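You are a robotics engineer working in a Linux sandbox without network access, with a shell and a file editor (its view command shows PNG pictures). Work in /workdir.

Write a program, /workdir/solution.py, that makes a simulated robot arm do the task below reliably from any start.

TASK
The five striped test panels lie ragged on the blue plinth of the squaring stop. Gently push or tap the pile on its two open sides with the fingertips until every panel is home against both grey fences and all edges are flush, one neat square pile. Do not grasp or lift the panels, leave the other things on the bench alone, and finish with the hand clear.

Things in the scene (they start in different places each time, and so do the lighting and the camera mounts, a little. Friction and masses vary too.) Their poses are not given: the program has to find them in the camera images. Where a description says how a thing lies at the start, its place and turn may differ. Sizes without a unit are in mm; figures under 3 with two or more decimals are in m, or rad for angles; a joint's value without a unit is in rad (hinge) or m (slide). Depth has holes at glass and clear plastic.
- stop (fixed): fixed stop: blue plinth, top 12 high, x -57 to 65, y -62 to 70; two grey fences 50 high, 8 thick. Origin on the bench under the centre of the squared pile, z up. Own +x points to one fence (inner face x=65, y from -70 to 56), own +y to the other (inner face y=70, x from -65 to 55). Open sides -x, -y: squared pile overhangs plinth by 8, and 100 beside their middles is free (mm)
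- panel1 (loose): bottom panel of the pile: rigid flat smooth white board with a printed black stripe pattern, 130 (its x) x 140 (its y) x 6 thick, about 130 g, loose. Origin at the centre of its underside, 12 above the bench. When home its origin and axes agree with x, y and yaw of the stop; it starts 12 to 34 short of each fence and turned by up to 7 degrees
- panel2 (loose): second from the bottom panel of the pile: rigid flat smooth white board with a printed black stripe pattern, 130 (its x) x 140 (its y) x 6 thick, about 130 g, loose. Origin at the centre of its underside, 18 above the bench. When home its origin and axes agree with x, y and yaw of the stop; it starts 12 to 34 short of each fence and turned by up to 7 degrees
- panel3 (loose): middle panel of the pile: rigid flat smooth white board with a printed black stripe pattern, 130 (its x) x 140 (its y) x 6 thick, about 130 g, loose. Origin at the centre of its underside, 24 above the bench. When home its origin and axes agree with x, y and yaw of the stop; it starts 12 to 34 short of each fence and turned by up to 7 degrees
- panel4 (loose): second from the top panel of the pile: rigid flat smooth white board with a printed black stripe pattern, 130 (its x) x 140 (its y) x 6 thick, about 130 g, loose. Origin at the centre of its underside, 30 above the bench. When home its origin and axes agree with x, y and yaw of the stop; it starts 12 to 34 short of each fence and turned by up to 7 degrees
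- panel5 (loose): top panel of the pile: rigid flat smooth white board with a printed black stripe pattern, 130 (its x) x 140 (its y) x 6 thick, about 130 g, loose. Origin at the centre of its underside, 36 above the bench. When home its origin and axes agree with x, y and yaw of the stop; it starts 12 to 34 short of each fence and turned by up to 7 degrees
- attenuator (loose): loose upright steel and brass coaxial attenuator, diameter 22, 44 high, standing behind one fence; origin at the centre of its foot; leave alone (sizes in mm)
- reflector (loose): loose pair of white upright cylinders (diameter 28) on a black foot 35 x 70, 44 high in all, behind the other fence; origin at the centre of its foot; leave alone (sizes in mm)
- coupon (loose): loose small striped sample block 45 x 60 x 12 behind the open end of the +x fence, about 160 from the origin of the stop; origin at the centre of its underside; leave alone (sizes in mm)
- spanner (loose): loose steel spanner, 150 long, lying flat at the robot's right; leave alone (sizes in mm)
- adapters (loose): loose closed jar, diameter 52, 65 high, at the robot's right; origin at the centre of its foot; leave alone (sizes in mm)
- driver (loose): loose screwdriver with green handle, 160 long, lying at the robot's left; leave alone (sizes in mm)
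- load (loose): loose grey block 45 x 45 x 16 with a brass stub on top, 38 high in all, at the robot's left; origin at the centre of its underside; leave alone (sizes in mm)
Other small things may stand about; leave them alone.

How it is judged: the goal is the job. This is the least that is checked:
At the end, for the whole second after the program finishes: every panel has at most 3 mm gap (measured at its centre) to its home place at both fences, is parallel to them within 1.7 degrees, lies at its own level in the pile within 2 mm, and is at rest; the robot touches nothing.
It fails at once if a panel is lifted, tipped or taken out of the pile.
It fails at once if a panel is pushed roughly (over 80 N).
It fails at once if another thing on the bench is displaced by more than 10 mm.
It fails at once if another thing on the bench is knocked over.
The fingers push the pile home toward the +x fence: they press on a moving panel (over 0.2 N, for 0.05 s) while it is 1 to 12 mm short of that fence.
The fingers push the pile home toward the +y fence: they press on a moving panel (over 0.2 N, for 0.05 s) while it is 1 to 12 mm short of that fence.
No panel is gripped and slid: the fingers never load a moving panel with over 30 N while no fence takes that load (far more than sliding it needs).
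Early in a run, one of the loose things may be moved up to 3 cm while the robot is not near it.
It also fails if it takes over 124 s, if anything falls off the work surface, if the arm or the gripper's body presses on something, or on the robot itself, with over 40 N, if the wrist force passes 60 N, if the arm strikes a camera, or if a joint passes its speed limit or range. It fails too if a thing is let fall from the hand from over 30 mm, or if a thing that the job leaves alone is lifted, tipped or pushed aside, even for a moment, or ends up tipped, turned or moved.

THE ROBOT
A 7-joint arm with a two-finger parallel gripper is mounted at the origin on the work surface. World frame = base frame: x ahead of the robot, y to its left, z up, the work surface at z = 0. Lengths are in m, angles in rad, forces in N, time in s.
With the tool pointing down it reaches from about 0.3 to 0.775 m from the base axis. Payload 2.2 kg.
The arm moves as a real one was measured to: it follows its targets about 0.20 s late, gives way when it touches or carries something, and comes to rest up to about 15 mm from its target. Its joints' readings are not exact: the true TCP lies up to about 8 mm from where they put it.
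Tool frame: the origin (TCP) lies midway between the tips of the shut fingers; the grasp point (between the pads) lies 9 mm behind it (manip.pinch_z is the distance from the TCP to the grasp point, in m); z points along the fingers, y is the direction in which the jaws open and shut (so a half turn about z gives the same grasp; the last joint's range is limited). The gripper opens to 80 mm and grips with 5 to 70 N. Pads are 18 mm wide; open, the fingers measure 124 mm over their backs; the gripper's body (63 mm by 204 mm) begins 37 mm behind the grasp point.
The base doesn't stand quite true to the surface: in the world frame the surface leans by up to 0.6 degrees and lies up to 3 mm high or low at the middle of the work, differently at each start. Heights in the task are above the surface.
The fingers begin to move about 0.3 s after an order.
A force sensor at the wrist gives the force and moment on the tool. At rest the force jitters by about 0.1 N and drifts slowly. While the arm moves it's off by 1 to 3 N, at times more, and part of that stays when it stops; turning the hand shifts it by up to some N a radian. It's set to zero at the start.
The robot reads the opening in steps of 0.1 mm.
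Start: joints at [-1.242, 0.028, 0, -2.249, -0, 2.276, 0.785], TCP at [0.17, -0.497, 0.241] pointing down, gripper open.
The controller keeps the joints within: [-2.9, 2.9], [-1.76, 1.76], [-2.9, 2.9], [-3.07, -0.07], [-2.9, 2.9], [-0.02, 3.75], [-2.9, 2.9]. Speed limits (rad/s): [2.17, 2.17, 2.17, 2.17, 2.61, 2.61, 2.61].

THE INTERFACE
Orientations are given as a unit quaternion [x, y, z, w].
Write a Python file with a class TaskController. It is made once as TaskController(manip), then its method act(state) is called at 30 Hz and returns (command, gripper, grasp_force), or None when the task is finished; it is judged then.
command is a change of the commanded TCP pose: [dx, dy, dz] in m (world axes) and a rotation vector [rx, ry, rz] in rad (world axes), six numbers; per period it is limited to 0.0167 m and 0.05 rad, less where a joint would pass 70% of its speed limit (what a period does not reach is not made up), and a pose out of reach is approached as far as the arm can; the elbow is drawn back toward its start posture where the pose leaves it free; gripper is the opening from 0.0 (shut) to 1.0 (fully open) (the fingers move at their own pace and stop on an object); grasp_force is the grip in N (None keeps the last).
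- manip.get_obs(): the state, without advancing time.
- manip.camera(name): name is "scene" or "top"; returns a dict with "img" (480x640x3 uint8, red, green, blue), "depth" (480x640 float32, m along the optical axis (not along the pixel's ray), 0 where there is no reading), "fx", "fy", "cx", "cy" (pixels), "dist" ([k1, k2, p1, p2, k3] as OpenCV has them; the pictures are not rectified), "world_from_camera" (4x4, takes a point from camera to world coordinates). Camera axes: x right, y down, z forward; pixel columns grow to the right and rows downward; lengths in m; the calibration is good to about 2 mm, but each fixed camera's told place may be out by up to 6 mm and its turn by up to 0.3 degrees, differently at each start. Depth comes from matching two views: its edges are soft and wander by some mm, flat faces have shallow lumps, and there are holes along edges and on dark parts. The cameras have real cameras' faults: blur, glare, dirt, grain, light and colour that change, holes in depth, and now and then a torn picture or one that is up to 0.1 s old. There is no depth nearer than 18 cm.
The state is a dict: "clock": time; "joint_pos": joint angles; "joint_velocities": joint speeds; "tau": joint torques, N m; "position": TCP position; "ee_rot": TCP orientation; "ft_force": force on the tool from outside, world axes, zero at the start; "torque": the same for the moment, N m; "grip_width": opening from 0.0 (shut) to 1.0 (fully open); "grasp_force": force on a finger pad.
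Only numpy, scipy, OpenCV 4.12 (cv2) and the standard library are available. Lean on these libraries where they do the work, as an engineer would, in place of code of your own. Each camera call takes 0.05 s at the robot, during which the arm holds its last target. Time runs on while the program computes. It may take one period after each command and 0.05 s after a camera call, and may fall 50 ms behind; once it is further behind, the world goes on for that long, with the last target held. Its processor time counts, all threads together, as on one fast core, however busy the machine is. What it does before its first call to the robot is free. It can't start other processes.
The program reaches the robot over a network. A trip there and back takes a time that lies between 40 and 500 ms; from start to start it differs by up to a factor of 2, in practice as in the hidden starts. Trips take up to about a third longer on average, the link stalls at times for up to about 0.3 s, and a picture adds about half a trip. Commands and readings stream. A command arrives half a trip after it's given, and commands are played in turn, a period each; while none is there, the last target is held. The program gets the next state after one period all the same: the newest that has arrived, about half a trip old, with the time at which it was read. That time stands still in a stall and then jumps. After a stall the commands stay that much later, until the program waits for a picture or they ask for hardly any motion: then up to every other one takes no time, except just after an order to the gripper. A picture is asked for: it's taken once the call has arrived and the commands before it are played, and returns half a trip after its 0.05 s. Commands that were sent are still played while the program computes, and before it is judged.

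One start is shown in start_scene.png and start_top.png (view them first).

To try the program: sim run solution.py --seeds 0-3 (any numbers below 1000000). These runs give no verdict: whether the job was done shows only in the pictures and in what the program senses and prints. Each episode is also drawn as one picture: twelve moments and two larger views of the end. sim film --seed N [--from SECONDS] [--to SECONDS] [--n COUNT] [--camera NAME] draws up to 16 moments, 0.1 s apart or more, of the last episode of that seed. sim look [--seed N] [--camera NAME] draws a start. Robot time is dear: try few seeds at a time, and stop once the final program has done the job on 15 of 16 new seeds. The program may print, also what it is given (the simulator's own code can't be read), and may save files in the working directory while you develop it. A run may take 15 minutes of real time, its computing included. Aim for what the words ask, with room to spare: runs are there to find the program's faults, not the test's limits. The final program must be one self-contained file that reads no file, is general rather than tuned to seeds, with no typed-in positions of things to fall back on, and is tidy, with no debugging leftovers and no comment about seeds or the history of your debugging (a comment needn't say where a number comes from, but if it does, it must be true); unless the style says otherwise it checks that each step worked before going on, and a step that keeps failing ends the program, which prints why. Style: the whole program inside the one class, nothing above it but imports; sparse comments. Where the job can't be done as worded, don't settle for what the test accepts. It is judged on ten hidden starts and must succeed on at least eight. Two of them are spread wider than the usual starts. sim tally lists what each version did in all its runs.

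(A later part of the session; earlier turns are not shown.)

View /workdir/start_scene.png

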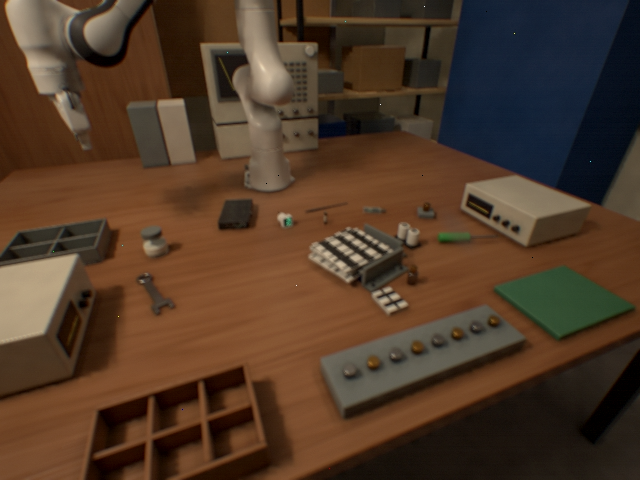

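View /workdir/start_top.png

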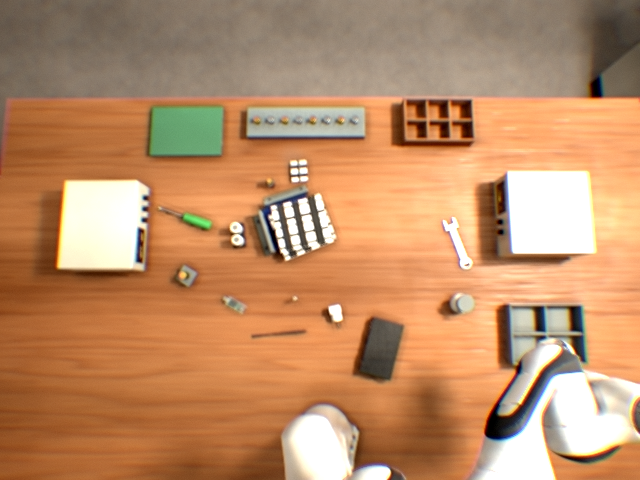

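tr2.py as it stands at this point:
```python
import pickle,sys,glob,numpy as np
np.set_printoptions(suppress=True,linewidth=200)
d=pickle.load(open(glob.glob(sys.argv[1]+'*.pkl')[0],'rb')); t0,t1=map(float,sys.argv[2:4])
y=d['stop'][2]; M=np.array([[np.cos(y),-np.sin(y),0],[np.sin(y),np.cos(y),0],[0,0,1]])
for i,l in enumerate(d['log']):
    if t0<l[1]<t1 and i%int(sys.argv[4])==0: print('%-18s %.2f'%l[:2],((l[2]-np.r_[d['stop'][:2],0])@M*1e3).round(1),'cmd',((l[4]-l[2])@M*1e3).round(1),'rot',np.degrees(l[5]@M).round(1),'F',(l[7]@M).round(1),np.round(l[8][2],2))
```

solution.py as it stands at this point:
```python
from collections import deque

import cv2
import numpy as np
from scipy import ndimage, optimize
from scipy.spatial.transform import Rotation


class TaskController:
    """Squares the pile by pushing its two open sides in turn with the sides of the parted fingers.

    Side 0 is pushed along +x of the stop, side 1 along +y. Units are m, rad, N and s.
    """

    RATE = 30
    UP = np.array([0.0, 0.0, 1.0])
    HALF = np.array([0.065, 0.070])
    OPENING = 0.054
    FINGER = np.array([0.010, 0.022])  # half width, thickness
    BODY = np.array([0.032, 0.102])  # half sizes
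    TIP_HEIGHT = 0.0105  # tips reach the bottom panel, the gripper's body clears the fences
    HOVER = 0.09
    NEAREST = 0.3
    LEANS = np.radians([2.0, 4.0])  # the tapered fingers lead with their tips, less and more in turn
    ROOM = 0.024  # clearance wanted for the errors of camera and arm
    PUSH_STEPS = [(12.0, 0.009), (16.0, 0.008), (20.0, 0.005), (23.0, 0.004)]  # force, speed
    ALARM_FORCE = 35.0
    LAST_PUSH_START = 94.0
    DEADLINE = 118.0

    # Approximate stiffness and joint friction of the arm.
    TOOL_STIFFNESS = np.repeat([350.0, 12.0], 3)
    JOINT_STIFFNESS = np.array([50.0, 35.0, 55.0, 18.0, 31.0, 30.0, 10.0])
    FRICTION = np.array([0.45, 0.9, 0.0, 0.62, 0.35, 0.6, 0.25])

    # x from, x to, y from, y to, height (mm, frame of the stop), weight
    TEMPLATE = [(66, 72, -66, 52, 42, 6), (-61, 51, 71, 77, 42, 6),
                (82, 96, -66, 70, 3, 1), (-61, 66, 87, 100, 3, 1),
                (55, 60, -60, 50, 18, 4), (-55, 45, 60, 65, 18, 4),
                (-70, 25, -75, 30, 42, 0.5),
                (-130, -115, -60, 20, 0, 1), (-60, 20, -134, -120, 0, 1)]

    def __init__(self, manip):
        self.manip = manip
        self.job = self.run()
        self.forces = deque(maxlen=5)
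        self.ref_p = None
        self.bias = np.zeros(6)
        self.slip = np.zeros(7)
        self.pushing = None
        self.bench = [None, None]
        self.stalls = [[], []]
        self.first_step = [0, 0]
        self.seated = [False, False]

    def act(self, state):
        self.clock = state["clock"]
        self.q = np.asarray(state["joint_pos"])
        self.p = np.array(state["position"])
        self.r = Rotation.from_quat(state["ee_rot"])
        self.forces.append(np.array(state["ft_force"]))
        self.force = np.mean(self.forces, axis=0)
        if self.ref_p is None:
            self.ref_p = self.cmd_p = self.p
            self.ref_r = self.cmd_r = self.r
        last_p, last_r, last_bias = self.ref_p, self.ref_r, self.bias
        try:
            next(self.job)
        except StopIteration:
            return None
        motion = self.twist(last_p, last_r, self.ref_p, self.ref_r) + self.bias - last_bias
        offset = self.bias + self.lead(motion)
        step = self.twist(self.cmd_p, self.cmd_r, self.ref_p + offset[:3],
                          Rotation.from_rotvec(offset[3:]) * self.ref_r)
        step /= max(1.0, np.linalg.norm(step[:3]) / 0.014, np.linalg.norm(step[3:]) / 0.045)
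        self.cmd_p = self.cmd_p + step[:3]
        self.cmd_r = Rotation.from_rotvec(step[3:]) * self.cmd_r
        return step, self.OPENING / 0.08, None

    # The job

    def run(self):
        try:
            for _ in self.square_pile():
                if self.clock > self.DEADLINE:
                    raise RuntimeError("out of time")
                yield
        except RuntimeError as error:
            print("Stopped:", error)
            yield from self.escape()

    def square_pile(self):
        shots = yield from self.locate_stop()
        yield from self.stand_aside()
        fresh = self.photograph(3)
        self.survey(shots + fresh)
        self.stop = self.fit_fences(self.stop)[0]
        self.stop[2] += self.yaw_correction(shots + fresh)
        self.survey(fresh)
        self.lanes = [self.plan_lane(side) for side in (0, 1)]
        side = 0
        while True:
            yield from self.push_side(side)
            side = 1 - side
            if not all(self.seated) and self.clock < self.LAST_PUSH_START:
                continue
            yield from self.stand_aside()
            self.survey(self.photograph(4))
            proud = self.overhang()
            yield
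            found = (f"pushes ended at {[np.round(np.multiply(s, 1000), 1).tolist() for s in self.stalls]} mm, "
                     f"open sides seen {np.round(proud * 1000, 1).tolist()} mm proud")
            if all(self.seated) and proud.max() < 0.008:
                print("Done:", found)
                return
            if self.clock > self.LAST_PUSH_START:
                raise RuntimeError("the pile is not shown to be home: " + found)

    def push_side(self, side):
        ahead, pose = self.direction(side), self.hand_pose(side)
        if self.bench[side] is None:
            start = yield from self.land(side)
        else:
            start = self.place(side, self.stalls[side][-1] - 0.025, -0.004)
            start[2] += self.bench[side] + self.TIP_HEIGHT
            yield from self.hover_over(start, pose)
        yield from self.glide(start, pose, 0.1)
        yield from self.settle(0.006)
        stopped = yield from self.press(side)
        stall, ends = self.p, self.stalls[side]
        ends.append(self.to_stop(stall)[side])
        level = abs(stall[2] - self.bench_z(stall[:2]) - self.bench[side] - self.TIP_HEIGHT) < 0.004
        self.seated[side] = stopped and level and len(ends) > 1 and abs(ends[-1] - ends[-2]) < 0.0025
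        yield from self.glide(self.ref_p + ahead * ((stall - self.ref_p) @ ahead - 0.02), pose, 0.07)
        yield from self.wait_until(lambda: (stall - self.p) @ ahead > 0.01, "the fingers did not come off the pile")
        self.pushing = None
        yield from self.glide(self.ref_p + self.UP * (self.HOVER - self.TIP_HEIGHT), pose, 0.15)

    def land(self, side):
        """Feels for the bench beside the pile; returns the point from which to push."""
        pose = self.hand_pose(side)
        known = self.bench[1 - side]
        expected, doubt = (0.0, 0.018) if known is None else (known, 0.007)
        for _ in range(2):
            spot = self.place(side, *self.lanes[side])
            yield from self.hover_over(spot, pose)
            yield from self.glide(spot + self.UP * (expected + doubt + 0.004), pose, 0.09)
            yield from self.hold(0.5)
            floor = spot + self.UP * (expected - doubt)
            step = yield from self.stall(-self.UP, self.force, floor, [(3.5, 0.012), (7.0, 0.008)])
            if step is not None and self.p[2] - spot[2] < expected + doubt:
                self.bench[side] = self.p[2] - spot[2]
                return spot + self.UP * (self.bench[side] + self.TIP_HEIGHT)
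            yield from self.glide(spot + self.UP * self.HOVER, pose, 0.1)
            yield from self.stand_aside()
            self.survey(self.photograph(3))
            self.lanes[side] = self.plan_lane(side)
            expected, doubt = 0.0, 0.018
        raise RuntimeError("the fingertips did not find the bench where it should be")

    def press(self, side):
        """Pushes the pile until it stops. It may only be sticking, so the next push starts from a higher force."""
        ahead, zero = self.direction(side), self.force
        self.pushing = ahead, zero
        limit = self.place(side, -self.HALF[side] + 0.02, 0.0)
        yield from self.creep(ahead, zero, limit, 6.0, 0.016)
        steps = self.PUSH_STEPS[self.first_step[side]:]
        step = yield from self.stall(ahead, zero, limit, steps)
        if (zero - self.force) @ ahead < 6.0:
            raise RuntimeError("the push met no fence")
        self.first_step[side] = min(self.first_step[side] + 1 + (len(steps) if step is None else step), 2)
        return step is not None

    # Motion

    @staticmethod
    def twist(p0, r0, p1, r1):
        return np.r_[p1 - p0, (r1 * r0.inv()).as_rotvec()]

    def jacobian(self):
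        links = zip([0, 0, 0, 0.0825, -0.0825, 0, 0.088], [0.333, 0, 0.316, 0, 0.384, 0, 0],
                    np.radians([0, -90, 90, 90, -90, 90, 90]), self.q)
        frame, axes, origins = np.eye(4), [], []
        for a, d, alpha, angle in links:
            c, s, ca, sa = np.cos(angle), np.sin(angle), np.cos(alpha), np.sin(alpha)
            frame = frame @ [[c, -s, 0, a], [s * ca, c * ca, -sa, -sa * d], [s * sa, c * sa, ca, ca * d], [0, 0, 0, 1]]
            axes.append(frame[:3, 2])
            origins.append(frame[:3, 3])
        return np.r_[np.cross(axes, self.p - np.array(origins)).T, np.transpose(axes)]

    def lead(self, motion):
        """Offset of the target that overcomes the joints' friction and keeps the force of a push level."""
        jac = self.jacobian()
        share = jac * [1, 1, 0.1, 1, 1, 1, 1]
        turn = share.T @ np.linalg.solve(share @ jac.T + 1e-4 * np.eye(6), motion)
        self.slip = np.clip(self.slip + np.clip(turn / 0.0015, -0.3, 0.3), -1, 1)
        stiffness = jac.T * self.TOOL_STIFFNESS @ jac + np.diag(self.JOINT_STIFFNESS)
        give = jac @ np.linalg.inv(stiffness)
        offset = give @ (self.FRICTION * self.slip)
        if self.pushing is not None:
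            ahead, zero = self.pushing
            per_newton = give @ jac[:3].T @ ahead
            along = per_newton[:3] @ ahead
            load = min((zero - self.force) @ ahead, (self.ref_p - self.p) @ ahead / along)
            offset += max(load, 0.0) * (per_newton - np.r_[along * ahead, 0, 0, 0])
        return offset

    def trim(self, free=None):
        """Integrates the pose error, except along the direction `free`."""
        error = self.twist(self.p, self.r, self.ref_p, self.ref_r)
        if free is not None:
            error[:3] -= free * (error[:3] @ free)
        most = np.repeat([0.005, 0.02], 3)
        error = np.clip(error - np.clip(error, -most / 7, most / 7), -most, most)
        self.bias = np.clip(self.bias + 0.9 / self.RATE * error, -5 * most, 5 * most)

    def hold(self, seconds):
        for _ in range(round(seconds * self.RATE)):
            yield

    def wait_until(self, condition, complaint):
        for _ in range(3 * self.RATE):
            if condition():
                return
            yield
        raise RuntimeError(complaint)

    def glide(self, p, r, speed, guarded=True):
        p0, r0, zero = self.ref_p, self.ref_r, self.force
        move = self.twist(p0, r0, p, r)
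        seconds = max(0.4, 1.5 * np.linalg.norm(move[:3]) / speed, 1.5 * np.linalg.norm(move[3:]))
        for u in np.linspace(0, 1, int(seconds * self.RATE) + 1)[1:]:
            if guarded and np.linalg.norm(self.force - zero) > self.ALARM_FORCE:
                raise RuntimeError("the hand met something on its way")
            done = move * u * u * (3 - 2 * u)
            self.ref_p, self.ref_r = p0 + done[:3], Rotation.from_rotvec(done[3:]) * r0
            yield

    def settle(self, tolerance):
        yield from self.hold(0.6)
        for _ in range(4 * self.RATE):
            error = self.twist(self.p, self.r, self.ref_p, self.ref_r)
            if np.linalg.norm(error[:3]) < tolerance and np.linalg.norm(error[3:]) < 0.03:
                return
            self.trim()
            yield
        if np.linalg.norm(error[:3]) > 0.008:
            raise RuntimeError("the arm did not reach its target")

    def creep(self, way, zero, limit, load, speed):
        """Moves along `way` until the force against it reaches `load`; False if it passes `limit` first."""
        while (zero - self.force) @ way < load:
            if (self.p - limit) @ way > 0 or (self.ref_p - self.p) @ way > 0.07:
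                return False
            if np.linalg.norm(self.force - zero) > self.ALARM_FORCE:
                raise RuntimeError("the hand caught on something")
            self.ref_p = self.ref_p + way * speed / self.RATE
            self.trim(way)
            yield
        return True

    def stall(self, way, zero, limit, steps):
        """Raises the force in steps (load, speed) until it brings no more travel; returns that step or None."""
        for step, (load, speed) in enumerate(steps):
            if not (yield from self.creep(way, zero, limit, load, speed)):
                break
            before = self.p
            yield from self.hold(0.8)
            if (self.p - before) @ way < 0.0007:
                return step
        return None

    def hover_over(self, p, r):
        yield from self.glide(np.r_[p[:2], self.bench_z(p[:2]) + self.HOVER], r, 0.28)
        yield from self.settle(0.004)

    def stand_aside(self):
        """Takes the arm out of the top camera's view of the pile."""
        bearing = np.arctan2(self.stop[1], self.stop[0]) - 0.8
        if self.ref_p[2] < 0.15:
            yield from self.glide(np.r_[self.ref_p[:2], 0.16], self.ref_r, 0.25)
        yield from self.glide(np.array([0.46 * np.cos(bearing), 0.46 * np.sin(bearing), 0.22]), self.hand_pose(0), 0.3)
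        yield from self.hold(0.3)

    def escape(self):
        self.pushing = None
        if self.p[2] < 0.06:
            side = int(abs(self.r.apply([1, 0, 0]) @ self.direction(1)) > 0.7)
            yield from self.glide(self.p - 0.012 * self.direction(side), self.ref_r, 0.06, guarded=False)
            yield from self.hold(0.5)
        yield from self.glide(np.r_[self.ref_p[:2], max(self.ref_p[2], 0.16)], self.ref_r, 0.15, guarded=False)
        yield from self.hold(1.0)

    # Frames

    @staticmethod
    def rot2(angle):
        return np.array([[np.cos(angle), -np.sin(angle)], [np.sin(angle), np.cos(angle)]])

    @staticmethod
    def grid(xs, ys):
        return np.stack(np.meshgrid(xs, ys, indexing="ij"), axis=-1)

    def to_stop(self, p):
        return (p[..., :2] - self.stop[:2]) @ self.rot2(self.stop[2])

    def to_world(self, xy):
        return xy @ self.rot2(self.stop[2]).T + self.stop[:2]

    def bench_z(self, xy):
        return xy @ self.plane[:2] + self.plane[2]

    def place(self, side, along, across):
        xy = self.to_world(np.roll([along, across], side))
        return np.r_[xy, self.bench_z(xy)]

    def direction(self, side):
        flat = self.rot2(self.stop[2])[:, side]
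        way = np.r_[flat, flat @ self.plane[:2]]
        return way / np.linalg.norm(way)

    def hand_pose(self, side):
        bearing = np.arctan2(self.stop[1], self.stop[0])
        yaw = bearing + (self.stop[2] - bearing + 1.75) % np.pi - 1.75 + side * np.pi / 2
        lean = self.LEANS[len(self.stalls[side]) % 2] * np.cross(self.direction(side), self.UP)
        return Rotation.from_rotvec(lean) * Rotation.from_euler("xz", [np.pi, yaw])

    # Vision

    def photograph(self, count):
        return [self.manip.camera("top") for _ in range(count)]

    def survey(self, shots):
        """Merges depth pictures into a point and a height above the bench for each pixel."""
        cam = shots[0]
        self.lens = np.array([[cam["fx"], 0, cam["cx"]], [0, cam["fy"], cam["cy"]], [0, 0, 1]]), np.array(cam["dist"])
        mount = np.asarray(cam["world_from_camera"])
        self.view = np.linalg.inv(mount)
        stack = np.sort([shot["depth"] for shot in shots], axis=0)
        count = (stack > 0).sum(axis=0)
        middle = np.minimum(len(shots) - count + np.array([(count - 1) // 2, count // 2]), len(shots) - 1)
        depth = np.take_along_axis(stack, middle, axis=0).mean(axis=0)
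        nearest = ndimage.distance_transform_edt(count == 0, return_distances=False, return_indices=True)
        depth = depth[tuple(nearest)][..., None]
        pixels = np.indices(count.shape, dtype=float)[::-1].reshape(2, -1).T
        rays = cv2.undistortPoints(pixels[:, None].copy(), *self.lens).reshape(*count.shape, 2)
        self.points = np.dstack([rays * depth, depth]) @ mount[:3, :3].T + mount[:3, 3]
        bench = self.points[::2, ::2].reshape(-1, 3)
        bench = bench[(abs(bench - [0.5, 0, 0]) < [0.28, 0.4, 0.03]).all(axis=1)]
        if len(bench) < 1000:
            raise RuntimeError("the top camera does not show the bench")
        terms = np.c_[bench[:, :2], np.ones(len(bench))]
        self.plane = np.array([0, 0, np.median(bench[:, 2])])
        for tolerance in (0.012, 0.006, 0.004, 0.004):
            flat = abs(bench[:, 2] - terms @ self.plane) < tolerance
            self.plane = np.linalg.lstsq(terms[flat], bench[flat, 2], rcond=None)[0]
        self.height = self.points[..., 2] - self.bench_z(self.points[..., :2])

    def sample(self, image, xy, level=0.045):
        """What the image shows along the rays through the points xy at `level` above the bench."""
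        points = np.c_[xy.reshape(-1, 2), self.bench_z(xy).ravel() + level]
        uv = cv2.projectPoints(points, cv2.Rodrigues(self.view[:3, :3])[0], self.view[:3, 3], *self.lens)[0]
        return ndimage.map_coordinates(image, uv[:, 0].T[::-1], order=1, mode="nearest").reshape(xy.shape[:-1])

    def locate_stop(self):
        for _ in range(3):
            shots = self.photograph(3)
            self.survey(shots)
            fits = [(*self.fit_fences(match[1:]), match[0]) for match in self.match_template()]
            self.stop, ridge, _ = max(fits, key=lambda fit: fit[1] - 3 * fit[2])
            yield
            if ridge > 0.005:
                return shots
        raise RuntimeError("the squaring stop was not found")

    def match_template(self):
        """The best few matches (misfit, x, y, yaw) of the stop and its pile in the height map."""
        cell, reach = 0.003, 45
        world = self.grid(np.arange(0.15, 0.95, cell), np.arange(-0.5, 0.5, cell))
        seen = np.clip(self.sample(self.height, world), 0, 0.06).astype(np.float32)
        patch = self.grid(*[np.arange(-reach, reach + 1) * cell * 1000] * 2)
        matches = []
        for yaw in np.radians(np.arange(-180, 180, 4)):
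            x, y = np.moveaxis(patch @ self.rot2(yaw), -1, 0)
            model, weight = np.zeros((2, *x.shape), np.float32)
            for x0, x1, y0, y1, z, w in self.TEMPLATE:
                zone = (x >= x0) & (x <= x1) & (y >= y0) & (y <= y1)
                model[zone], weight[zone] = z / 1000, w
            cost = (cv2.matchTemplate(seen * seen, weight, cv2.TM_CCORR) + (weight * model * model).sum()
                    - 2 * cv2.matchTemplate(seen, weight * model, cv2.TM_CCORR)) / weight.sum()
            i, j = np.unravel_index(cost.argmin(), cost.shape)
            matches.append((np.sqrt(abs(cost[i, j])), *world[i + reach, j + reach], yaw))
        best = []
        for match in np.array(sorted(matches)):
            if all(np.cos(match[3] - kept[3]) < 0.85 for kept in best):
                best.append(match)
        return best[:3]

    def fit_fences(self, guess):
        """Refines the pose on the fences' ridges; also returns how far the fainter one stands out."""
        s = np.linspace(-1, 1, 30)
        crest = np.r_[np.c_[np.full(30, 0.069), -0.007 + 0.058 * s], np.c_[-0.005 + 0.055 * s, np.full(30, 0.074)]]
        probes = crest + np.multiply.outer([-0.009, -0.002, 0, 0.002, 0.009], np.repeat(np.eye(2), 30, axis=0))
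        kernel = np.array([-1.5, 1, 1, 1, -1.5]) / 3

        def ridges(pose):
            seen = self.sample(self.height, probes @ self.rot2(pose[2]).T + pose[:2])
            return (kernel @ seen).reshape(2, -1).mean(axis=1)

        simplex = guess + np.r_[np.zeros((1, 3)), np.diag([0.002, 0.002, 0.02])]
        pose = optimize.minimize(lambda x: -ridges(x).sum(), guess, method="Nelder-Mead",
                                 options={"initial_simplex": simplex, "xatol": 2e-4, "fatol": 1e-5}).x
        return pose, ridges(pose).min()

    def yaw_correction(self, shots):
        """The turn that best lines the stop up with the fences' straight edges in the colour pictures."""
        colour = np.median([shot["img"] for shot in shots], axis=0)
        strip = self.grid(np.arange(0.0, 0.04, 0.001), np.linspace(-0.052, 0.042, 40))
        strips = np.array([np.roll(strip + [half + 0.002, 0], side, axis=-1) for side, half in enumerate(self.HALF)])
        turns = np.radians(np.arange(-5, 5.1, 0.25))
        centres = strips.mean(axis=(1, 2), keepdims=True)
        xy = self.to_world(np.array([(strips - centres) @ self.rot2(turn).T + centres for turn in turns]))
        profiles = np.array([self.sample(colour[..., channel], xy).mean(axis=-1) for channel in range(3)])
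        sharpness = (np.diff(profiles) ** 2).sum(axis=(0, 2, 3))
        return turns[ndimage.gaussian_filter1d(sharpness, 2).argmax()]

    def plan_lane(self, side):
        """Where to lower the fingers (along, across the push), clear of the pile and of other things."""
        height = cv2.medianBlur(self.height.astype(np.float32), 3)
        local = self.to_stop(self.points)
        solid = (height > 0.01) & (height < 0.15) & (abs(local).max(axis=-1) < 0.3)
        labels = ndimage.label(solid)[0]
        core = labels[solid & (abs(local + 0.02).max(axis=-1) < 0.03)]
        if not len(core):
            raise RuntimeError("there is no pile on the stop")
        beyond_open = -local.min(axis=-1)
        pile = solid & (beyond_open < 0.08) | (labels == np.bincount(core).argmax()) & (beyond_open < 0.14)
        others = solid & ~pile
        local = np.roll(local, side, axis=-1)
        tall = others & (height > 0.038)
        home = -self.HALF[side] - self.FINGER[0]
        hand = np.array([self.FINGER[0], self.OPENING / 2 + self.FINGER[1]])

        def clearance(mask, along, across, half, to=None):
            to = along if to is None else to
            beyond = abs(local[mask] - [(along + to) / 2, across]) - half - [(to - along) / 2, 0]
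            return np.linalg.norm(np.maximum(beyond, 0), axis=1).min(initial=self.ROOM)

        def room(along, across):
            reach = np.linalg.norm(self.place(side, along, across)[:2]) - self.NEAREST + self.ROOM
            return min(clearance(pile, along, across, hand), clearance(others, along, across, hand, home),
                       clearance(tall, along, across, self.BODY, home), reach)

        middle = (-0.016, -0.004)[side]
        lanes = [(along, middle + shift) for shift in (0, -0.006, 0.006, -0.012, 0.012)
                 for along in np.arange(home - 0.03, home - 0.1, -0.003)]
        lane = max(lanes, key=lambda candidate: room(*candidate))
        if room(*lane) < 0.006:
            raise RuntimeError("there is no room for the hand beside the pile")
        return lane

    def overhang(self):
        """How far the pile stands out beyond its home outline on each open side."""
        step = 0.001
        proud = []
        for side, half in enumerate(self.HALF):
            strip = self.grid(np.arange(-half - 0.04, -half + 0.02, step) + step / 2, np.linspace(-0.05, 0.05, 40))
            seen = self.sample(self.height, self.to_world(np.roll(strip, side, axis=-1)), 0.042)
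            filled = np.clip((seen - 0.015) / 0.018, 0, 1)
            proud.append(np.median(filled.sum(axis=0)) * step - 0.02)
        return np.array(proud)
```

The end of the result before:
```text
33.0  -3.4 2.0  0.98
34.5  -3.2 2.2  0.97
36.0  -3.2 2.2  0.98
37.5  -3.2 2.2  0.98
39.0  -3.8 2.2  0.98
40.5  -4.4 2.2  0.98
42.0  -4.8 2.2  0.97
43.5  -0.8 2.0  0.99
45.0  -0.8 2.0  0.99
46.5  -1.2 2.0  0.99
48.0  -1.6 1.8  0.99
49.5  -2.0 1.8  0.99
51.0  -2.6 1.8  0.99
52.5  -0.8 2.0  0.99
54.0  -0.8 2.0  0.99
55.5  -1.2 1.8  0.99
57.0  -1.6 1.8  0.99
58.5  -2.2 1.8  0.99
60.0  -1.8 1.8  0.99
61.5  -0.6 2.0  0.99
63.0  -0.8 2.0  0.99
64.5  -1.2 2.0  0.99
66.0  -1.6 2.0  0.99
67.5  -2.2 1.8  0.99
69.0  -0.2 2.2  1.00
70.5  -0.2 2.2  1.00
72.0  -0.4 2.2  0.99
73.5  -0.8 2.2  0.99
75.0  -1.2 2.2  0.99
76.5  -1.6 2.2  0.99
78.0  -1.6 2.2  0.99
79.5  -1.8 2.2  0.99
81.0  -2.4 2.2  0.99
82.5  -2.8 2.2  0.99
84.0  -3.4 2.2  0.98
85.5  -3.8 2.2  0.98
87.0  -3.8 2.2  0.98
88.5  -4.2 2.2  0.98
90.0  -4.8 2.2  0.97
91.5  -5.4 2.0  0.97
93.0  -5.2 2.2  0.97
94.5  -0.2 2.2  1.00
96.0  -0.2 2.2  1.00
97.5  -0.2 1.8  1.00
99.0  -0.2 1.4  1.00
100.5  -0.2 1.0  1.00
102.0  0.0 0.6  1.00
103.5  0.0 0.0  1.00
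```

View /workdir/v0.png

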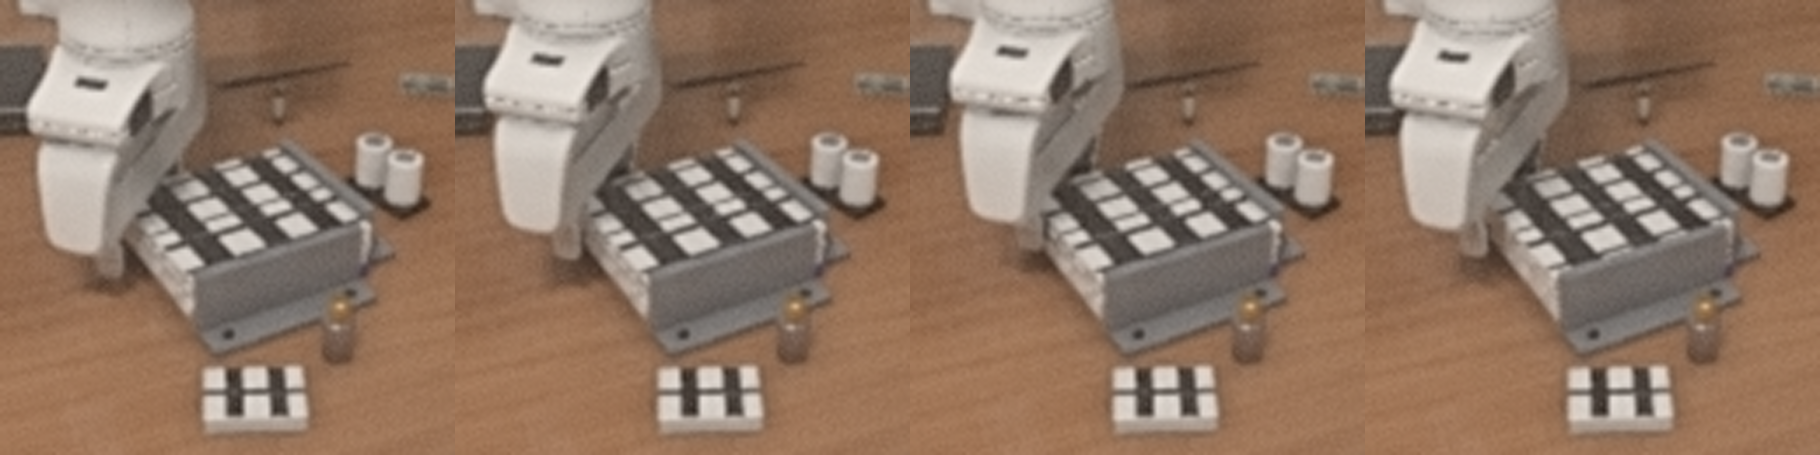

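```bash
cd /workdir; python3 - <<'E'
s=open('solution.py').read()
def rep(a,b):
    global s
    assert s.count(a)==1,a; s=s.replace(a,b)
rep('''    Side 0 is pushed along''','''    Flush panels can creep off a fence again, so it ends by tapping both sides from astride the free corner.
    Side 0 is pushed along''')
rep("    OPENING = 0.054\n","    OPENING = 0.054\n    FULL_OPENING = 0.08\n")
rep("    LAST_PUSH_START = 94.0\n","    LAST_PUSH_START = 74.0\n    LAST_TAP_START = 112.0\n")
rep("DEADLINE = 118.0","DEADLINE = 119.0")
rep("        self.pushing = None\n        self.bench","        self.opening = self.OPENING\n        self.pushing = None\n        self.bench")
rep("return step, self.OPENING / 0.08, None","return step, self.opening / self.FULL_OPENING, None")
a=s.index("        side = 0\n        while True"); b=s.index("    def push_side")
s=s[:a]+'''        side = 0
        while True:
            yield from self.push_side(side)
            side = 1 - side
            if not self.stalls[1] or not all(self.seated) and self.clock < self.LAST_PUSH_START:
                continue
            yield from self.stand_aside()
            self.survey(self.photograph(3))
            proud = self.overhang()
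            yield
            if proud.max() < 0.014:
                break
            if self.clock > self.LAST_PUSH_START:
                raise RuntimeError(f"the open sides still stand {self.in_mm(proud)} mm proud")
        taps, agree = yield from self.tap_corner()
        found = f"pushes ended at {self.in_mm(self.stalls[0])} and {self.in_mm(self.stalls[1])} mm, taps at {self.in_mm(taps)} mm"
        print("Done:" if agree and all(self.seated) else "Stopped: the stalls do not show the pile to be home:", found)

'''+s[b:]
rep('''    # Motion
''','''    def tap_corner(self):
        """Taps the two sides in turn with one finger at each, then leaves at once."""
        self.opening = self.FULL_OPENING
        ways = np.array([self.direction(0), self.direction(1)])
        inward = ways.sum(axis=0)
        pose = self.hand_pose(0.5, inward / np.sqrt(2), np.radians(1.0))
        inset = self.FINGER[0] + (self.FULL_OPENING / 2 - self.FINGER[0]) / np.sqrt(2)
        home = self.place(0, self.stalls[0][-1] + inset, self.stalls[1][-1] + inset)
        home[2] += np.mean(self.bench) + self.TIP_HEIGHT
        yield from self.hover_over(home - 0.022 * inward, pose)
        yield from self.glide(home - 0.022 * inward, pose, 0.1)
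        yield from self.settle(0.006)
        zero = self.force
        yield from self.glide(home - 0.006 * inward, pose, 0.03)
        taps, agree = [], False
        while not agree and len(taps) < 5 and (len(taps) < 2 or self.clock < self.LAST_TAP_START):
            if taps:
                yield from self.glide(self.ref_p + ahead * ((self.p - self.ref_p) @ ahead + 0.001), pose, 0.07)
            ahead = ways[len(taps) % 2]
            self.pushing = ahead, zero
            yield from self.stall(ahead, zero, home + 0.008 * inward, [(7.0, 0.012), (12.0, 0.008)])
            taps.append((self.p - home) @ ahead)
            agree = len(taps) > 2 and abs(taps[-1] - taps[-3]) < 0.001 and np.abs(taps[-2:]).max() < 0.005
        end = self.p
        yield from self.glide(end - 0.02 * inward, pose, 0.12)
        self.pushing = None
        yield from self.glide(self.ref_p - 0.02 * inward + self.UP * 0.11, pose, 0.2)
        yield from self.wait_until(lambda: (ways @ (end - self.p)).min() > 0.012, "the fingers did not come off the pile")
        return taps, agree

    @staticmethod
    def in_mm(lengths):
        return np.round(np.multiply(lengths, 1000), 1).tolist()

    # Motion
''')
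a=s.index("    def hand_pose"); b=s.index("    # Vision")
s=s[:a]+'''    def hand_pose(self, quarter_turns, ahead, lean):
        bearing = np.arctan2(self.stop[1], self.stop[0])
        yaw = bearing + (self.stop[2] - bearing + 1.75) % np.pi - 1.75 + quarter_turns * np.pi / 2
        return Rotation.from_rotvec(lean * np.cross(ahead, self.UP)) * Rotation.from_euler("xz", [np.pi, yaw])

    def push_pose(self, side):
        return self.hand_pose(side, self.direction(side), self.LEANS[len(self.stalls[side]) % 2])

'''+s[b:]
s=s.replace("self.hand_pose(side)","self.push_pose(side)")
rep('''        yield from self.glide(np.array([0.46 * np.cos(bearing), 0.46 * np.sin(bearing), 0.22]), self.hand_pose(0), 0.3)
''','''        spot = np.array([0.46 * np.cos(bearing), 0.46 * np.sin(bearing), 0.22])
        yield from self.glide(spot, self.push_pose(0), 0.3)
''')
rep('''            side = int(abs(self.r.apply([1, 0, 0]) @ self.direction(1)) > 0.7)
            yield from self.glide(self.p - 0.012 * self.direction(side), self.ref_r, 0.06, guarded=False)
''','''            ahead = self.r.apply([1, 0, 0]) * [1, 1, 0]
            ahead *= np.sign(ahead @ (self.direction(0) + self.direction(1)))
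            yield from self.glide(self.p - 0.015 * ahead, self.ref_r, 0.06, guarded=False)
''')
open('solution.py','w').write(s)
E
cat solution.py wrap.txt > dev.py; mv data/r_* old/; sim run dev.py --seeds 14,105 | tee o.txt
```

```text
seed 14: ran (90.57 s, 1.36 s of it while the program computed)
  peaks (forces smoothed over 0.04 s; joint_speed as a share of its limit): {'wrist_N': 19.26, 'joint_speed': 0.42}
  printed:
    side 0 t 16.3-23.4 off 7.1 free 41.0 slide 20.0 F 14.7 Fslide 9.2 h 6.5..11.3 near 10.9..11.3 dz_load 0.2 Fz -0.3..4.1 rot [-0.5  0.1] bench 2.6
    side 1 t 33.8-40.4 off -7.9 free 33.5 slide 23.1 F 14.7 Fslide 4.0 h 7.4..10.6 near 9.6..9.8 dz_load 0.1 Fz -1.3..0.4 rot [-0.3  0.2] bench 3.8
    side 0 t 47.3-52.4 off 8.4 free 26.1 slide 0.7 F 17.6 Fslide 0.5 h 10.8..15.8 near 11.0..12.3 dz_load 0.2 Fz 0.0..7.1 rot [-0.3  0.3] bench 2.6
    side 1 t 59.4-65.1 off -7.4 free 24.1 slide 1.1 F 18.2 Fslide 0.2 h 7.9..10.1 near 8.2..10.1 dz_load 0.2 Fz -2.6..0.7 rot [-0.3  0.3] bench 3.8
    proud [5.  3.9]
    Done: pushes ended at [-67.4, -66.1] and [-87.4, -86.9] mm, taps at [-0.9, 2.2, -1.0] mm
    stop [545.4 -24.1   8.6] lanes [[-0.132, -0.016], [-0.143, -0.004]]
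seed 105: ran (88.23 s, 1.43 s of it while the program computed)
  peaks (forces smoothed over 0.04 s; joint_speed as a share of its limit): {'wrist_N': 20.41, 'joint_speed': 0.58}
  printed:
    side 0 t 14.9-21.6 off -2.1 free 29.8 slide 26.9 F 14.6 Fslide 4.4 h 6.4..11.6 near 11.2..11.6 dz_load 0.2 Fz -0.1..6.7 rot [-0.7 -0.1] bench 16.3
    side 1 t 32.2-38.2 off -11.6 free 17.8 slide 30.1 F 14.2 Fslide 3.5 h 5.6..11.4 near 11.2..11.3 dz_load 0.1 Fz -1.0..5.6 rot [-0.2  0.1] bench 17.6
    side 0 t 44.8-50.6 off -1.0 free 25.4 slide 2.9 F 18.0 Fslide 0.8 h 9.9..14.3 near 10.7..11.3 dz_load 0.3 Fz -0.3..7.4 rot [-0.5 -0. ] bench 16.3
    side 1 t 57.3-63.0 off -10.7 free 23.6 slide 1.6 F 18.6 Fslide 0.0 h 9.5..12.3 near 9.5..11.0 dz_load 0.1 Fz -0.1..1.7 rot [-0.1  0.6] bench 17.6
    proud [2.4 4.3]
    Done: pushes ended at [-76.6, -75.5] and [-91.1, -90.2] mm, taps at [1.2, 2.1, 0.9] mm
    stop [473.1  31.  -21.1] lanes [[-0.135, -0.016], [-0.14, -0.004]]
seed 14 drawn, picture: /workdir/pics/film_40_14.png
seed 105 drawn, picture: /workdir/pics/film_40_105.png
2 run
```

```bash
cd /workdir; python3 tk.py .75 14:76:90.5:.56:-.005:6 105:74:88.2:.51:.04:-22; python3 tr2.py data/r_545 77 91 8; sim film --seed 14 --from 84 --to 90.5 --n 4
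```

```text
seed 14 [ 0.56 -0.  ] 6
  t  73.2  74.0  74.8  75.5  76.2  77.0  77.8  78.5  79.2  80.0  80.8  81.5  82.2  83.0  83.8  84.5  85.2  86.0  86.8  87.5  88.2  89.0  89.8  90.5
  x  -1.8  -2.0  -2.4  -2.6  -3.0  -3.2  -3.6  -3.8   0.2   1.2   1.2   1.2   1.2   1.0   0.8   0.8   1.0   1.0   1.0   1.0   0.6   0.4   0.2   0.0
  y   0.0   0.0   0.0  -0.2  -0.2  -0.2  -0.2  -0.4   0.4   0.4   0.4   0.4   0.4   0.4   0.4   0.4   0.4   0.4   0.4   0.4   0.2   0.2   0.0   0.0
seed 105 [0.51 0.04] -22
  t  74.0  74.7  75.5  76.2  77.0  77.7  78.5  79.2  80.0  80.7  81.5  82.2  83.0  83.7  84.5  85.2  86.0  86.7  87.5  88.2
  x  -0.2  -0.2  -0.2  -0.4  -0.4   0.2   0.2   0.2   0.2   0.2   0.2   0.4   0.4   0.2   0.4   0.4   0.2   0.2   0.0   0.0
  y  -1.0  -1.0  -1.0  -1.2  -1.4  -1.2  -1.2  -1.2  -1.2  -1.2   0.4   0.6   0.6   0.6   0.6   0.6   0.6   0.4   0.2   0.0
tap_corner/glide   77.28 [-59.4 -77.1  14.5] cmd [11.4  5.8 -0.4] rot [ 0.9  0.8 -0.3] F [ 0.8  0.1 -0.2] -0.01
tap_corner/glide   77.57 [-58.6 -76.4  14.6] cmd [16.3 10.6 -0.6] rot [ 0.8  0.8 -0.2] F [ 0.9 -0.  -0.2] -0.01
tap_corner/glide   77.83 [-53.7 -72.6  15.8] cmd [14.7 10.2 -1.7] rot [0.7 0.6 0.5] F [ 0.7 -0.1 -0.2] -0.0
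stall/creep        78.08 [-48.6 -67.6  15.8] cmd [12.2  6.4 -1.6] rot [0.6 0.6 0.8] F [ 0.6 -0.1 -0.3] -0.01
stall/creep        78.35 [-43.7 -62.7  15.7] cmd [10.6  2.2 -1.6] rot [0.6 0.6 0.9] F [ 0.5  0.4 -0.3] -0.0
stall/creep        78.61 [-41.8 -61.5  15.6] cmd [11.9  0.9 -1.3] rot [0.5 0.6 0.9] F [-0.   0.  -0.3] 0.03
stall/creep        78.80 [-41.  -61.4  15.5] cmd [14.3  0.9 -1.2] rot [0.4 0.6 0.8] F [-0.4 -0.3  0. ] 0.03
stall/creep        79.14 [-37.6 -60.9  15.7] cmd [14.1  0.4 -1.3] rot [0.2 0.5 0.7] F [-0.7 -0.1  0.5] 0.06
stall/creep        79.43 [-35.9 -61.1  15.7] cmd [15.6  0.7 -1.1] rot [0.1 0.5 0.6] F [-1.7 -0.   0.9] 0.11
stall/creep        79.70 [-35.8 -61.1  15.7] cmd [18.7  0.9 -0.3] rot [0.1 0.7 0.6] F [-3.2 -0.   1.7] 0.18
stall/creep        79.92 [-35.8 -61.1  15.6] cmd [21.9  1.1  0.4] rot [0.2 0.8 0.5] F [-4.7 -0.1  2. ] 0.23
stall/creep        79.97 [-35.8 -61.1  15.6] cmd [25.1  1.3  0.6] rot [0.2 0.8 0.5] F [-5.3 -0.2  2.2] 0.25
stall/hold         80.50 [-35.7 -61.2  15.6] cmd [25.5  1.5  1.9] rot [0.2 0.8 0.3] F [-7.6 -0.3  2.5] 0.34
stall/hold         80.76 [-35.7 -61.2  15.6] cmd [25.5  1.6  2.4] rot [0.3 0.8 0.2] F [-8.7 -0.4  2.6] 0.39
stall/hold         81.03 [-35.7 -61.3  15.6] cmd [25.5  1.8  3.1] rot [0.3 0.8 0. ] F [-9.8 -0.5  3. ] 0.47
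tap_corner/glide   81.28 [-35.7 -61.3  15.6] cmd [6.9 1.2 6.6] rot [ 0.3  0.8 -0. ] F [-10.7  -0.7   3. ] 0.48
stall/creep        81.56 [-35.7 -61.3  15.6] cmd [-4.1  1.4  3.2] rot [ 0.4  0.8 -0. ] F [-11.   -0.6   3.1] 0.48
stall/creep        81.82 [-35.8 -61.3  15.6] cmd [-3.2  6.7  2.8] rot [ 0.4  0.8 -0.1] F [-11.   -0.6   3.1] 0.46
stall/creep        82.04 [-36.4 -61.4  15.8] cmd [-2.4  9.9  2.5] rot [ 0.2  0.  -0.3] F [-3.9 -0.5  2.5] 0.13
stall/creep        82.37 [-37.9 -60.9  14.8] cmd [-0.6 12.5  3.6] rot [ 0.1 -0.4 -0.6] F [ 0.7 -0.2 -0.4] -0.01
stall/creep        82.58 [-37.5 -58.2  14.4] cmd [-0.6 12.9  4.3] rot [ 0.2 -0.5 -0.5] F [ 0.8 -0.  -0.5] -0.0
stall/creep        82.87 [-37.  -54.7  14. ] cmd [-0.9 12.5  5.1] rot [ 0.1 -0.6 -0.6] F [ 0.5 -0.6 -0.1] -0.06
stall/creep        83.16 [-36.9 -54.4  13.9] cmd [-0.7 15.4  5.2] rot [ 0.1 -0.7 -0.7] F [ 0.4 -1.8  0.1] -0.11
stall/creep        83.41 [-36.8 -54.2  13.9] cmd [-0.3 18.3  5. ] rot [-0.1 -0.6 -0.7] F [-0.1 -3.3  0.5] -0.13
stall/creep        83.67 [-36.8 -54.   13.9] cmd [ 0.1 21.3  4.8] rot [-0.2 -0.6 -0.7] F [-0.2 -4.7  0.3] -0.18
stall/creep        83.93 [-36.7 -53.8  13.8] cmd [ 0.5 24.3  4.5] rot [-0.2 -0.6 -0.7] F [ 0.3 -6.   0. ] -0.22
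stall/hold         84.23 [-36.7 -53.7  13.8] cmd [ 0.7 25.3  4.2] rot [-0.2 -0.5 -0.7] F [ 0.8 -7.8 -0.5] -0.27
stall/hold         84.47 [-36.7 -53.6  13.8] cmd [ 0.7 25.2  4. ] rot [-0.2 -0.5 -0.7] F [ 1.  -9.3 -0.9] -0.33
stall/hold         84.72 [-36.6 -53.5  13.8] cmd [ 0.7 25.1  3.9] rot [-0.3 -0.5 -0.6] F [  1.  -10.3  -1.1] -0.37
tap_corner/glide   85.03 [-36.6 -53.5  13.9] cmd [ 4.9 14.7 -0.6] rot [-0.2 -0.5 -0.6] F [  1.1 -11.   -1.3] -0.37
tap_corner/glide   85.28 [-36.7 -53.5  13.9] cmd [ 6.4 -0.7 -2. ] rot [-0.2 -0.4 -0.6] F [  1.1 -11.1  -1.4] -0.38
stall/creep        85.50 [-36.6 -53.6  14. ] cmd [10.   0.8 -1.8] rot [-0.2 -0.3 -0.6] F [  0.8 -10.2  -1.7] -0.32
stall/creep        85.82 [-36.5 -54.3  14.2] cmd [13.3  2.7 -0.6] rot [-0.   0.2 -0.5] F [-1.6 -2.2  1.3] -0.09
stall/creep        86.07 [-36.4 -54.4  14.1] cmd [16.5  3.3  0. ] rot [ 0.   0.4 -0.5] F [-2.6 -0.7  1.2] -0.04
stall/creep        86.37 [-36.3 -54.3  14.1] cmd [19.6  3.7  1. ] rot [ 0.1  0.5 -0.5] F [-4.2 -1.   1.2] 0.01
stall/creep        86.60 [-36.1 -54.3  14.1] cmd [22.7  4.1  1.9] rot [ 0.1  0.6 -0.5] F [-5.8 -1.5  1.1] 0.05
stall/hold         86.84 [-36.  -54.2  14.1] cmd [22.6  4.1  2.5] rot [ 0.1  0.6 -0.5] F [-7.  -1.7  1.2] 0.1
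stall/hold         87.12 [-35.9 -54.2  14.1] cmd [22.5  4.1  2.8] rot [ 0.1  0.6 -0.5] F [-8.5 -2.   1.1] 0.13
stall/hold         87.41 [-35.8 -54.2  14.1] cmd [22.5  4.1  2.7] rot [ 0.1  0.6 -0.5] F [-8.9 -2.   1.3] 0.13
tap_corner/glide   87.69 [-35.8 -54.2  14.1] cmd [-3.5 -7.6  4.2] rot [ 0.1  0.6 -0.5] F [-8.9 -2.   1.2] 0.14
tap_corner/glide   87.96 [-35.9 -54.2  14.1] cmd [-22.1 -18.4   4.2] rot [ 0.1  0.6 -0.5] F [-8.9 -2.   1.2] 0.12
tap_corner/glide   88.22 [-36.9 -57.   13.8] cmd [-26.3 -20.3  32.4] rot [-0.   0.3  0.1] F [-0.5  1.1  0.6] -0.01
tap_corner/glide   88.47 [-51.3 -73.3  10.8] cmd [-21.1 -13.1  86.3] rot [-0.1  0.1  0.1] F [ 0.3 -0.2 -0.1] -0.01
tap_corner/glide   88.73 [-55.3 -79.2  21.7] cmd [-23.  -12.9 107.3] rot [-0.2  0.   0.1] F [ 0.4  0.3 -1.2] -0.01
picture: /workdir/pics/part_2_14.png
```

View /workdir/pics/part_2_14.png

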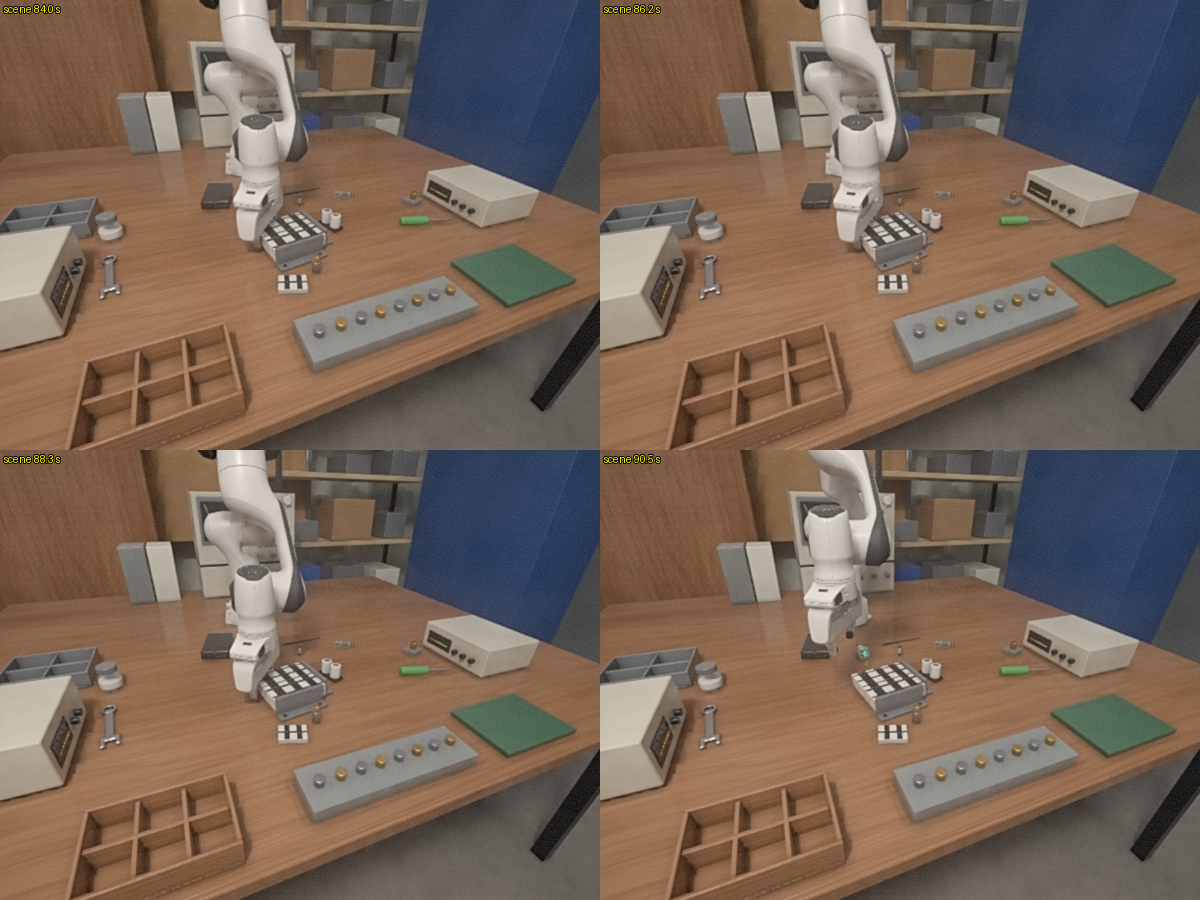

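```bash
cd /workdir; python3 - <<'E'
import pickle,glob,numpy as np
for f in sorted(glob.glob('data/r_*')+glob.glob('old/r_*')):
    d=pickle.load(open(f,'rb')); z=min(l[2][2] for l in d['log']); print(f,'lowest TCP z %.1f'%(z*1e3),'camera plane %.1f'%((d['stop'][:2]@d['plane'][:2]+d['plane'][2])*1e3))
s=open('solution.py').read()
def rep(a,b):
    global s
    assert s.count(a)==1,a; s=s.replace(a,b)
a=s.index("        side = 0\n        while True"); b=s.index("    def push_side")
s=s[:a]+'''        side = 0
        while not self.stalls[1] or (not all(self.seated) and self.clock < self.LAST_PUSH_START):
            yield from self.push_side(side)
            side = 1 - side
        yield from self.stand_aside()
        self.survey(self.photograph(3))
        proud = self.overhang()
        if proud.max() > 0.02:
            raise RuntimeError(f"the open sides still stand {self.in_mm(proud)} mm proud")
        taps, agree = yield from self.tap_corner(0.016 + max(proud.max(), 0.006))
        verdict = "Done:" if agree and all(self.seated) else "Stopped, the pile is not shown to be home:"
        print(verdict, "pushes ended at", *map(self.in_mm, self.stalls), "mm, taps at", self.in_mm(taps), "mm")

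'''+s[b:]
rep("def tap_corner(self):","def tap_corner(self, stand_off):")
s=s.replace("home - 0.022 * inward","home - stand_off * inward")
rep("LAST_PUSH_START = 74.0","LAST_PUSH_START = 72.0")
rep('''        expected, doubt = (0.0, 0.018) if known is None else (known, 0.007)
        for _ in range(2):
            spot = self.place(side, *self.lanes[side])
''','''        for _ in range(2):
            spot = self.place(side, *self.lanes[side])
            expected, doubt = (-spot[2], 0.018) if known is None else (known, 0.007)
''')
rep("            expected, doubt = 0.0, 0.018\n","            known = None\n")
rep('''        yield from self.wait_until(lambda: (ways @ (end - self.p)).min() > 0.012, "the fingers did not come off the pile")
''','''        yield from self.wait_clear(end, ways)
''')
rep('''        yield from self.wait_until(lambda: (stall - self.p) @ ahead > 0.01, "the fingers did not come off the pile")
''','''        yield from self.wait_clear(stall, ahead)
''')
rep('''    def wait_until(self, condition, complaint):
        for _ in range(3 * self.RATE):
            if condition():
                return
            yield
        raise RuntimeError(complaint)''','''    def wait_clear(self, contact, ways):
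        for _ in range(3 * self.RATE):
            if np.min(ways @ (contact - self.p)) > 0.01:
                return
            yield
        raise RuntimeError("the fingers did not come off the pile")''')
rep('''        taps, agree = [], False
''','''        taps, agree, ahead = [], False, None
''')
rep("            if taps:\n","            if ahead is not None:\n")
open('solution.py','w').write(s)
E
md5sum solution.py; awk 'length>120' solution.py; sim run solution.py --seeds 200-207 | tee b1.txt
```

```text
data/r_4731.pkl lowest TCP z 5.8 camera plane -10.7
data/r_5453.pkl lowest TCP z 2.5 camera plane 0.3
old/r_4663.pkl lowest TCP z -0.3 camera plane 0.2
old/r_4774.pkl lowest TCP z 3.6 camera plane 3.4
old/r_4911.pkl lowest TCP z 3.7 camera plane 2.5
old/r_5451.pkl lowest TCP z 2.5 camera plane 0.3
old/r_5454.pkl lowest TCP z 2.5 camera plane 0.3
old/r_5865.pkl lowest TCP z 4.7 camera plane -1.7
old/r_6167.pkl lowest TCP z 3.2 camera plane -7.4
9e45f38c9bcd212e6b8601f19343bdf2  solution.py
seed 200: ran (88.63 s, 1.41 s of it while the program computed)
  peaks (forces smoothed over 0.04 s; joint_speed as a share of its limit): {'wrist_N': 20.55, 'joint_speed': 0.5}
  printed:
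    Done: pushes ended at [-69.2, -68.7] [-66.8, -65.8] mm, taps at [0.9, 1.4, 0.6] mm
seed 201: ran (87.27 s, 1.49 s of it while the program computed)
  peaks (forces smoothed over 0.04 s; joint_speed as a share of its limit): {'wrist_N': 23.06, 'joint_speed': 0.45}
  printed:
    Done: pushes ended at [-72.4, -71.7] [-79.7, -78.8] mm, taps at [0.7, 1.4, 0.3] mm
seed 202: ran (88.44 s, 1.56 s of it while the program computed)
  peaks (forces smoothed over 0.04 s; joint_speed as a share of its limit): {'wrist_N': 21.67, 'joint_speed': 0.47}
  printed:
    Done: pushes ended at [-71.1, -70.0] [-77.7, -77.3] mm, taps at [-0.2, 1.9, -0.3] mm
seed 203: ran (88.3 s, 1.35 s of it while the program computed)
  peaks (forces smoothed over 0.04 s; joint_speed as a share of its limit): {'wrist_N': 21.99, 'joint_speed': 0.45}
  printed:
    Done: pushes ended at [-64.6, -63.5] [-80.6, -79.3] mm, taps at [0.5, 1.0, 0.2] mm
seed 204: ran (84.53 s, 1.18 s of it while the program computed)
  peaks (forces smoothed over 0.04 s; joint_speed as a share of its limit): {'wrist_N': 20.17, 'joint_speed': 0.6}
  printed:
    Done: pushes ended at [-79.4, -79.0] [-74.7, -73.8] mm, taps at [1.4, 1.8, 1.1] mm
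seed 205: ran (91.64 s, 1.67 s of it while the program computed)
  peaks (forces smoothed over 0.04 s; joint_speed as a share of its limit): {'wrist_N': 23.61, 'joint_speed': 0.47}
  printed:
    Done: pushes ended at [-66.7, -64.8] [-80.7, -79.8] mm, taps at [0.4, 1.7, 0.1] mm
seed 206: ran (91.87 s, 1.38 s of it while the program computed)
  peaks (forces smoothed over 0.04 s; joint_speed as a share of its limit): {'wrist_N': 19.13, 'joint_speed': 0.5}
  printed:
    Done: pushes ended at [-67.8, -67.2] [-75.8, -75.2] mm, taps at [0.6, 1.8, 0.5] mm
seed 207: ran (90.22 s, 1.35 s of it while the program computed)
  peaks (forces smoothed over 0.04 s; joint_speed as a share of its limit): {'wrist_N': 18.82, 'joint_speed': 0.49}
  printed:
    Done: pushes ended at [-63.9, -62.8] [-76.3, -75.8] mm, taps at [-0.1, 2.0, -0.3] mm
seed 200 drawn, picture: /workdir/pics/film_48_200.png
seed 201 drawn, picture: /workdir/pics/film_48_201.png
seed 202 drawn, picture: /workdir/pics/film_48_202.png
seed 203 drawn, picture: /workdir/pics/film_48_203.png
seed 204 drawn, picture: /workdir/pics/film_48_204.png
seed 205 drawn, picture: /workdir/pics/film_48_205.png
seed 206 drawn, picture: /workdir/pics/film_48_206.png
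seed 207 drawn, picture: /workdir/pics/film_48_207.png
8 run
```

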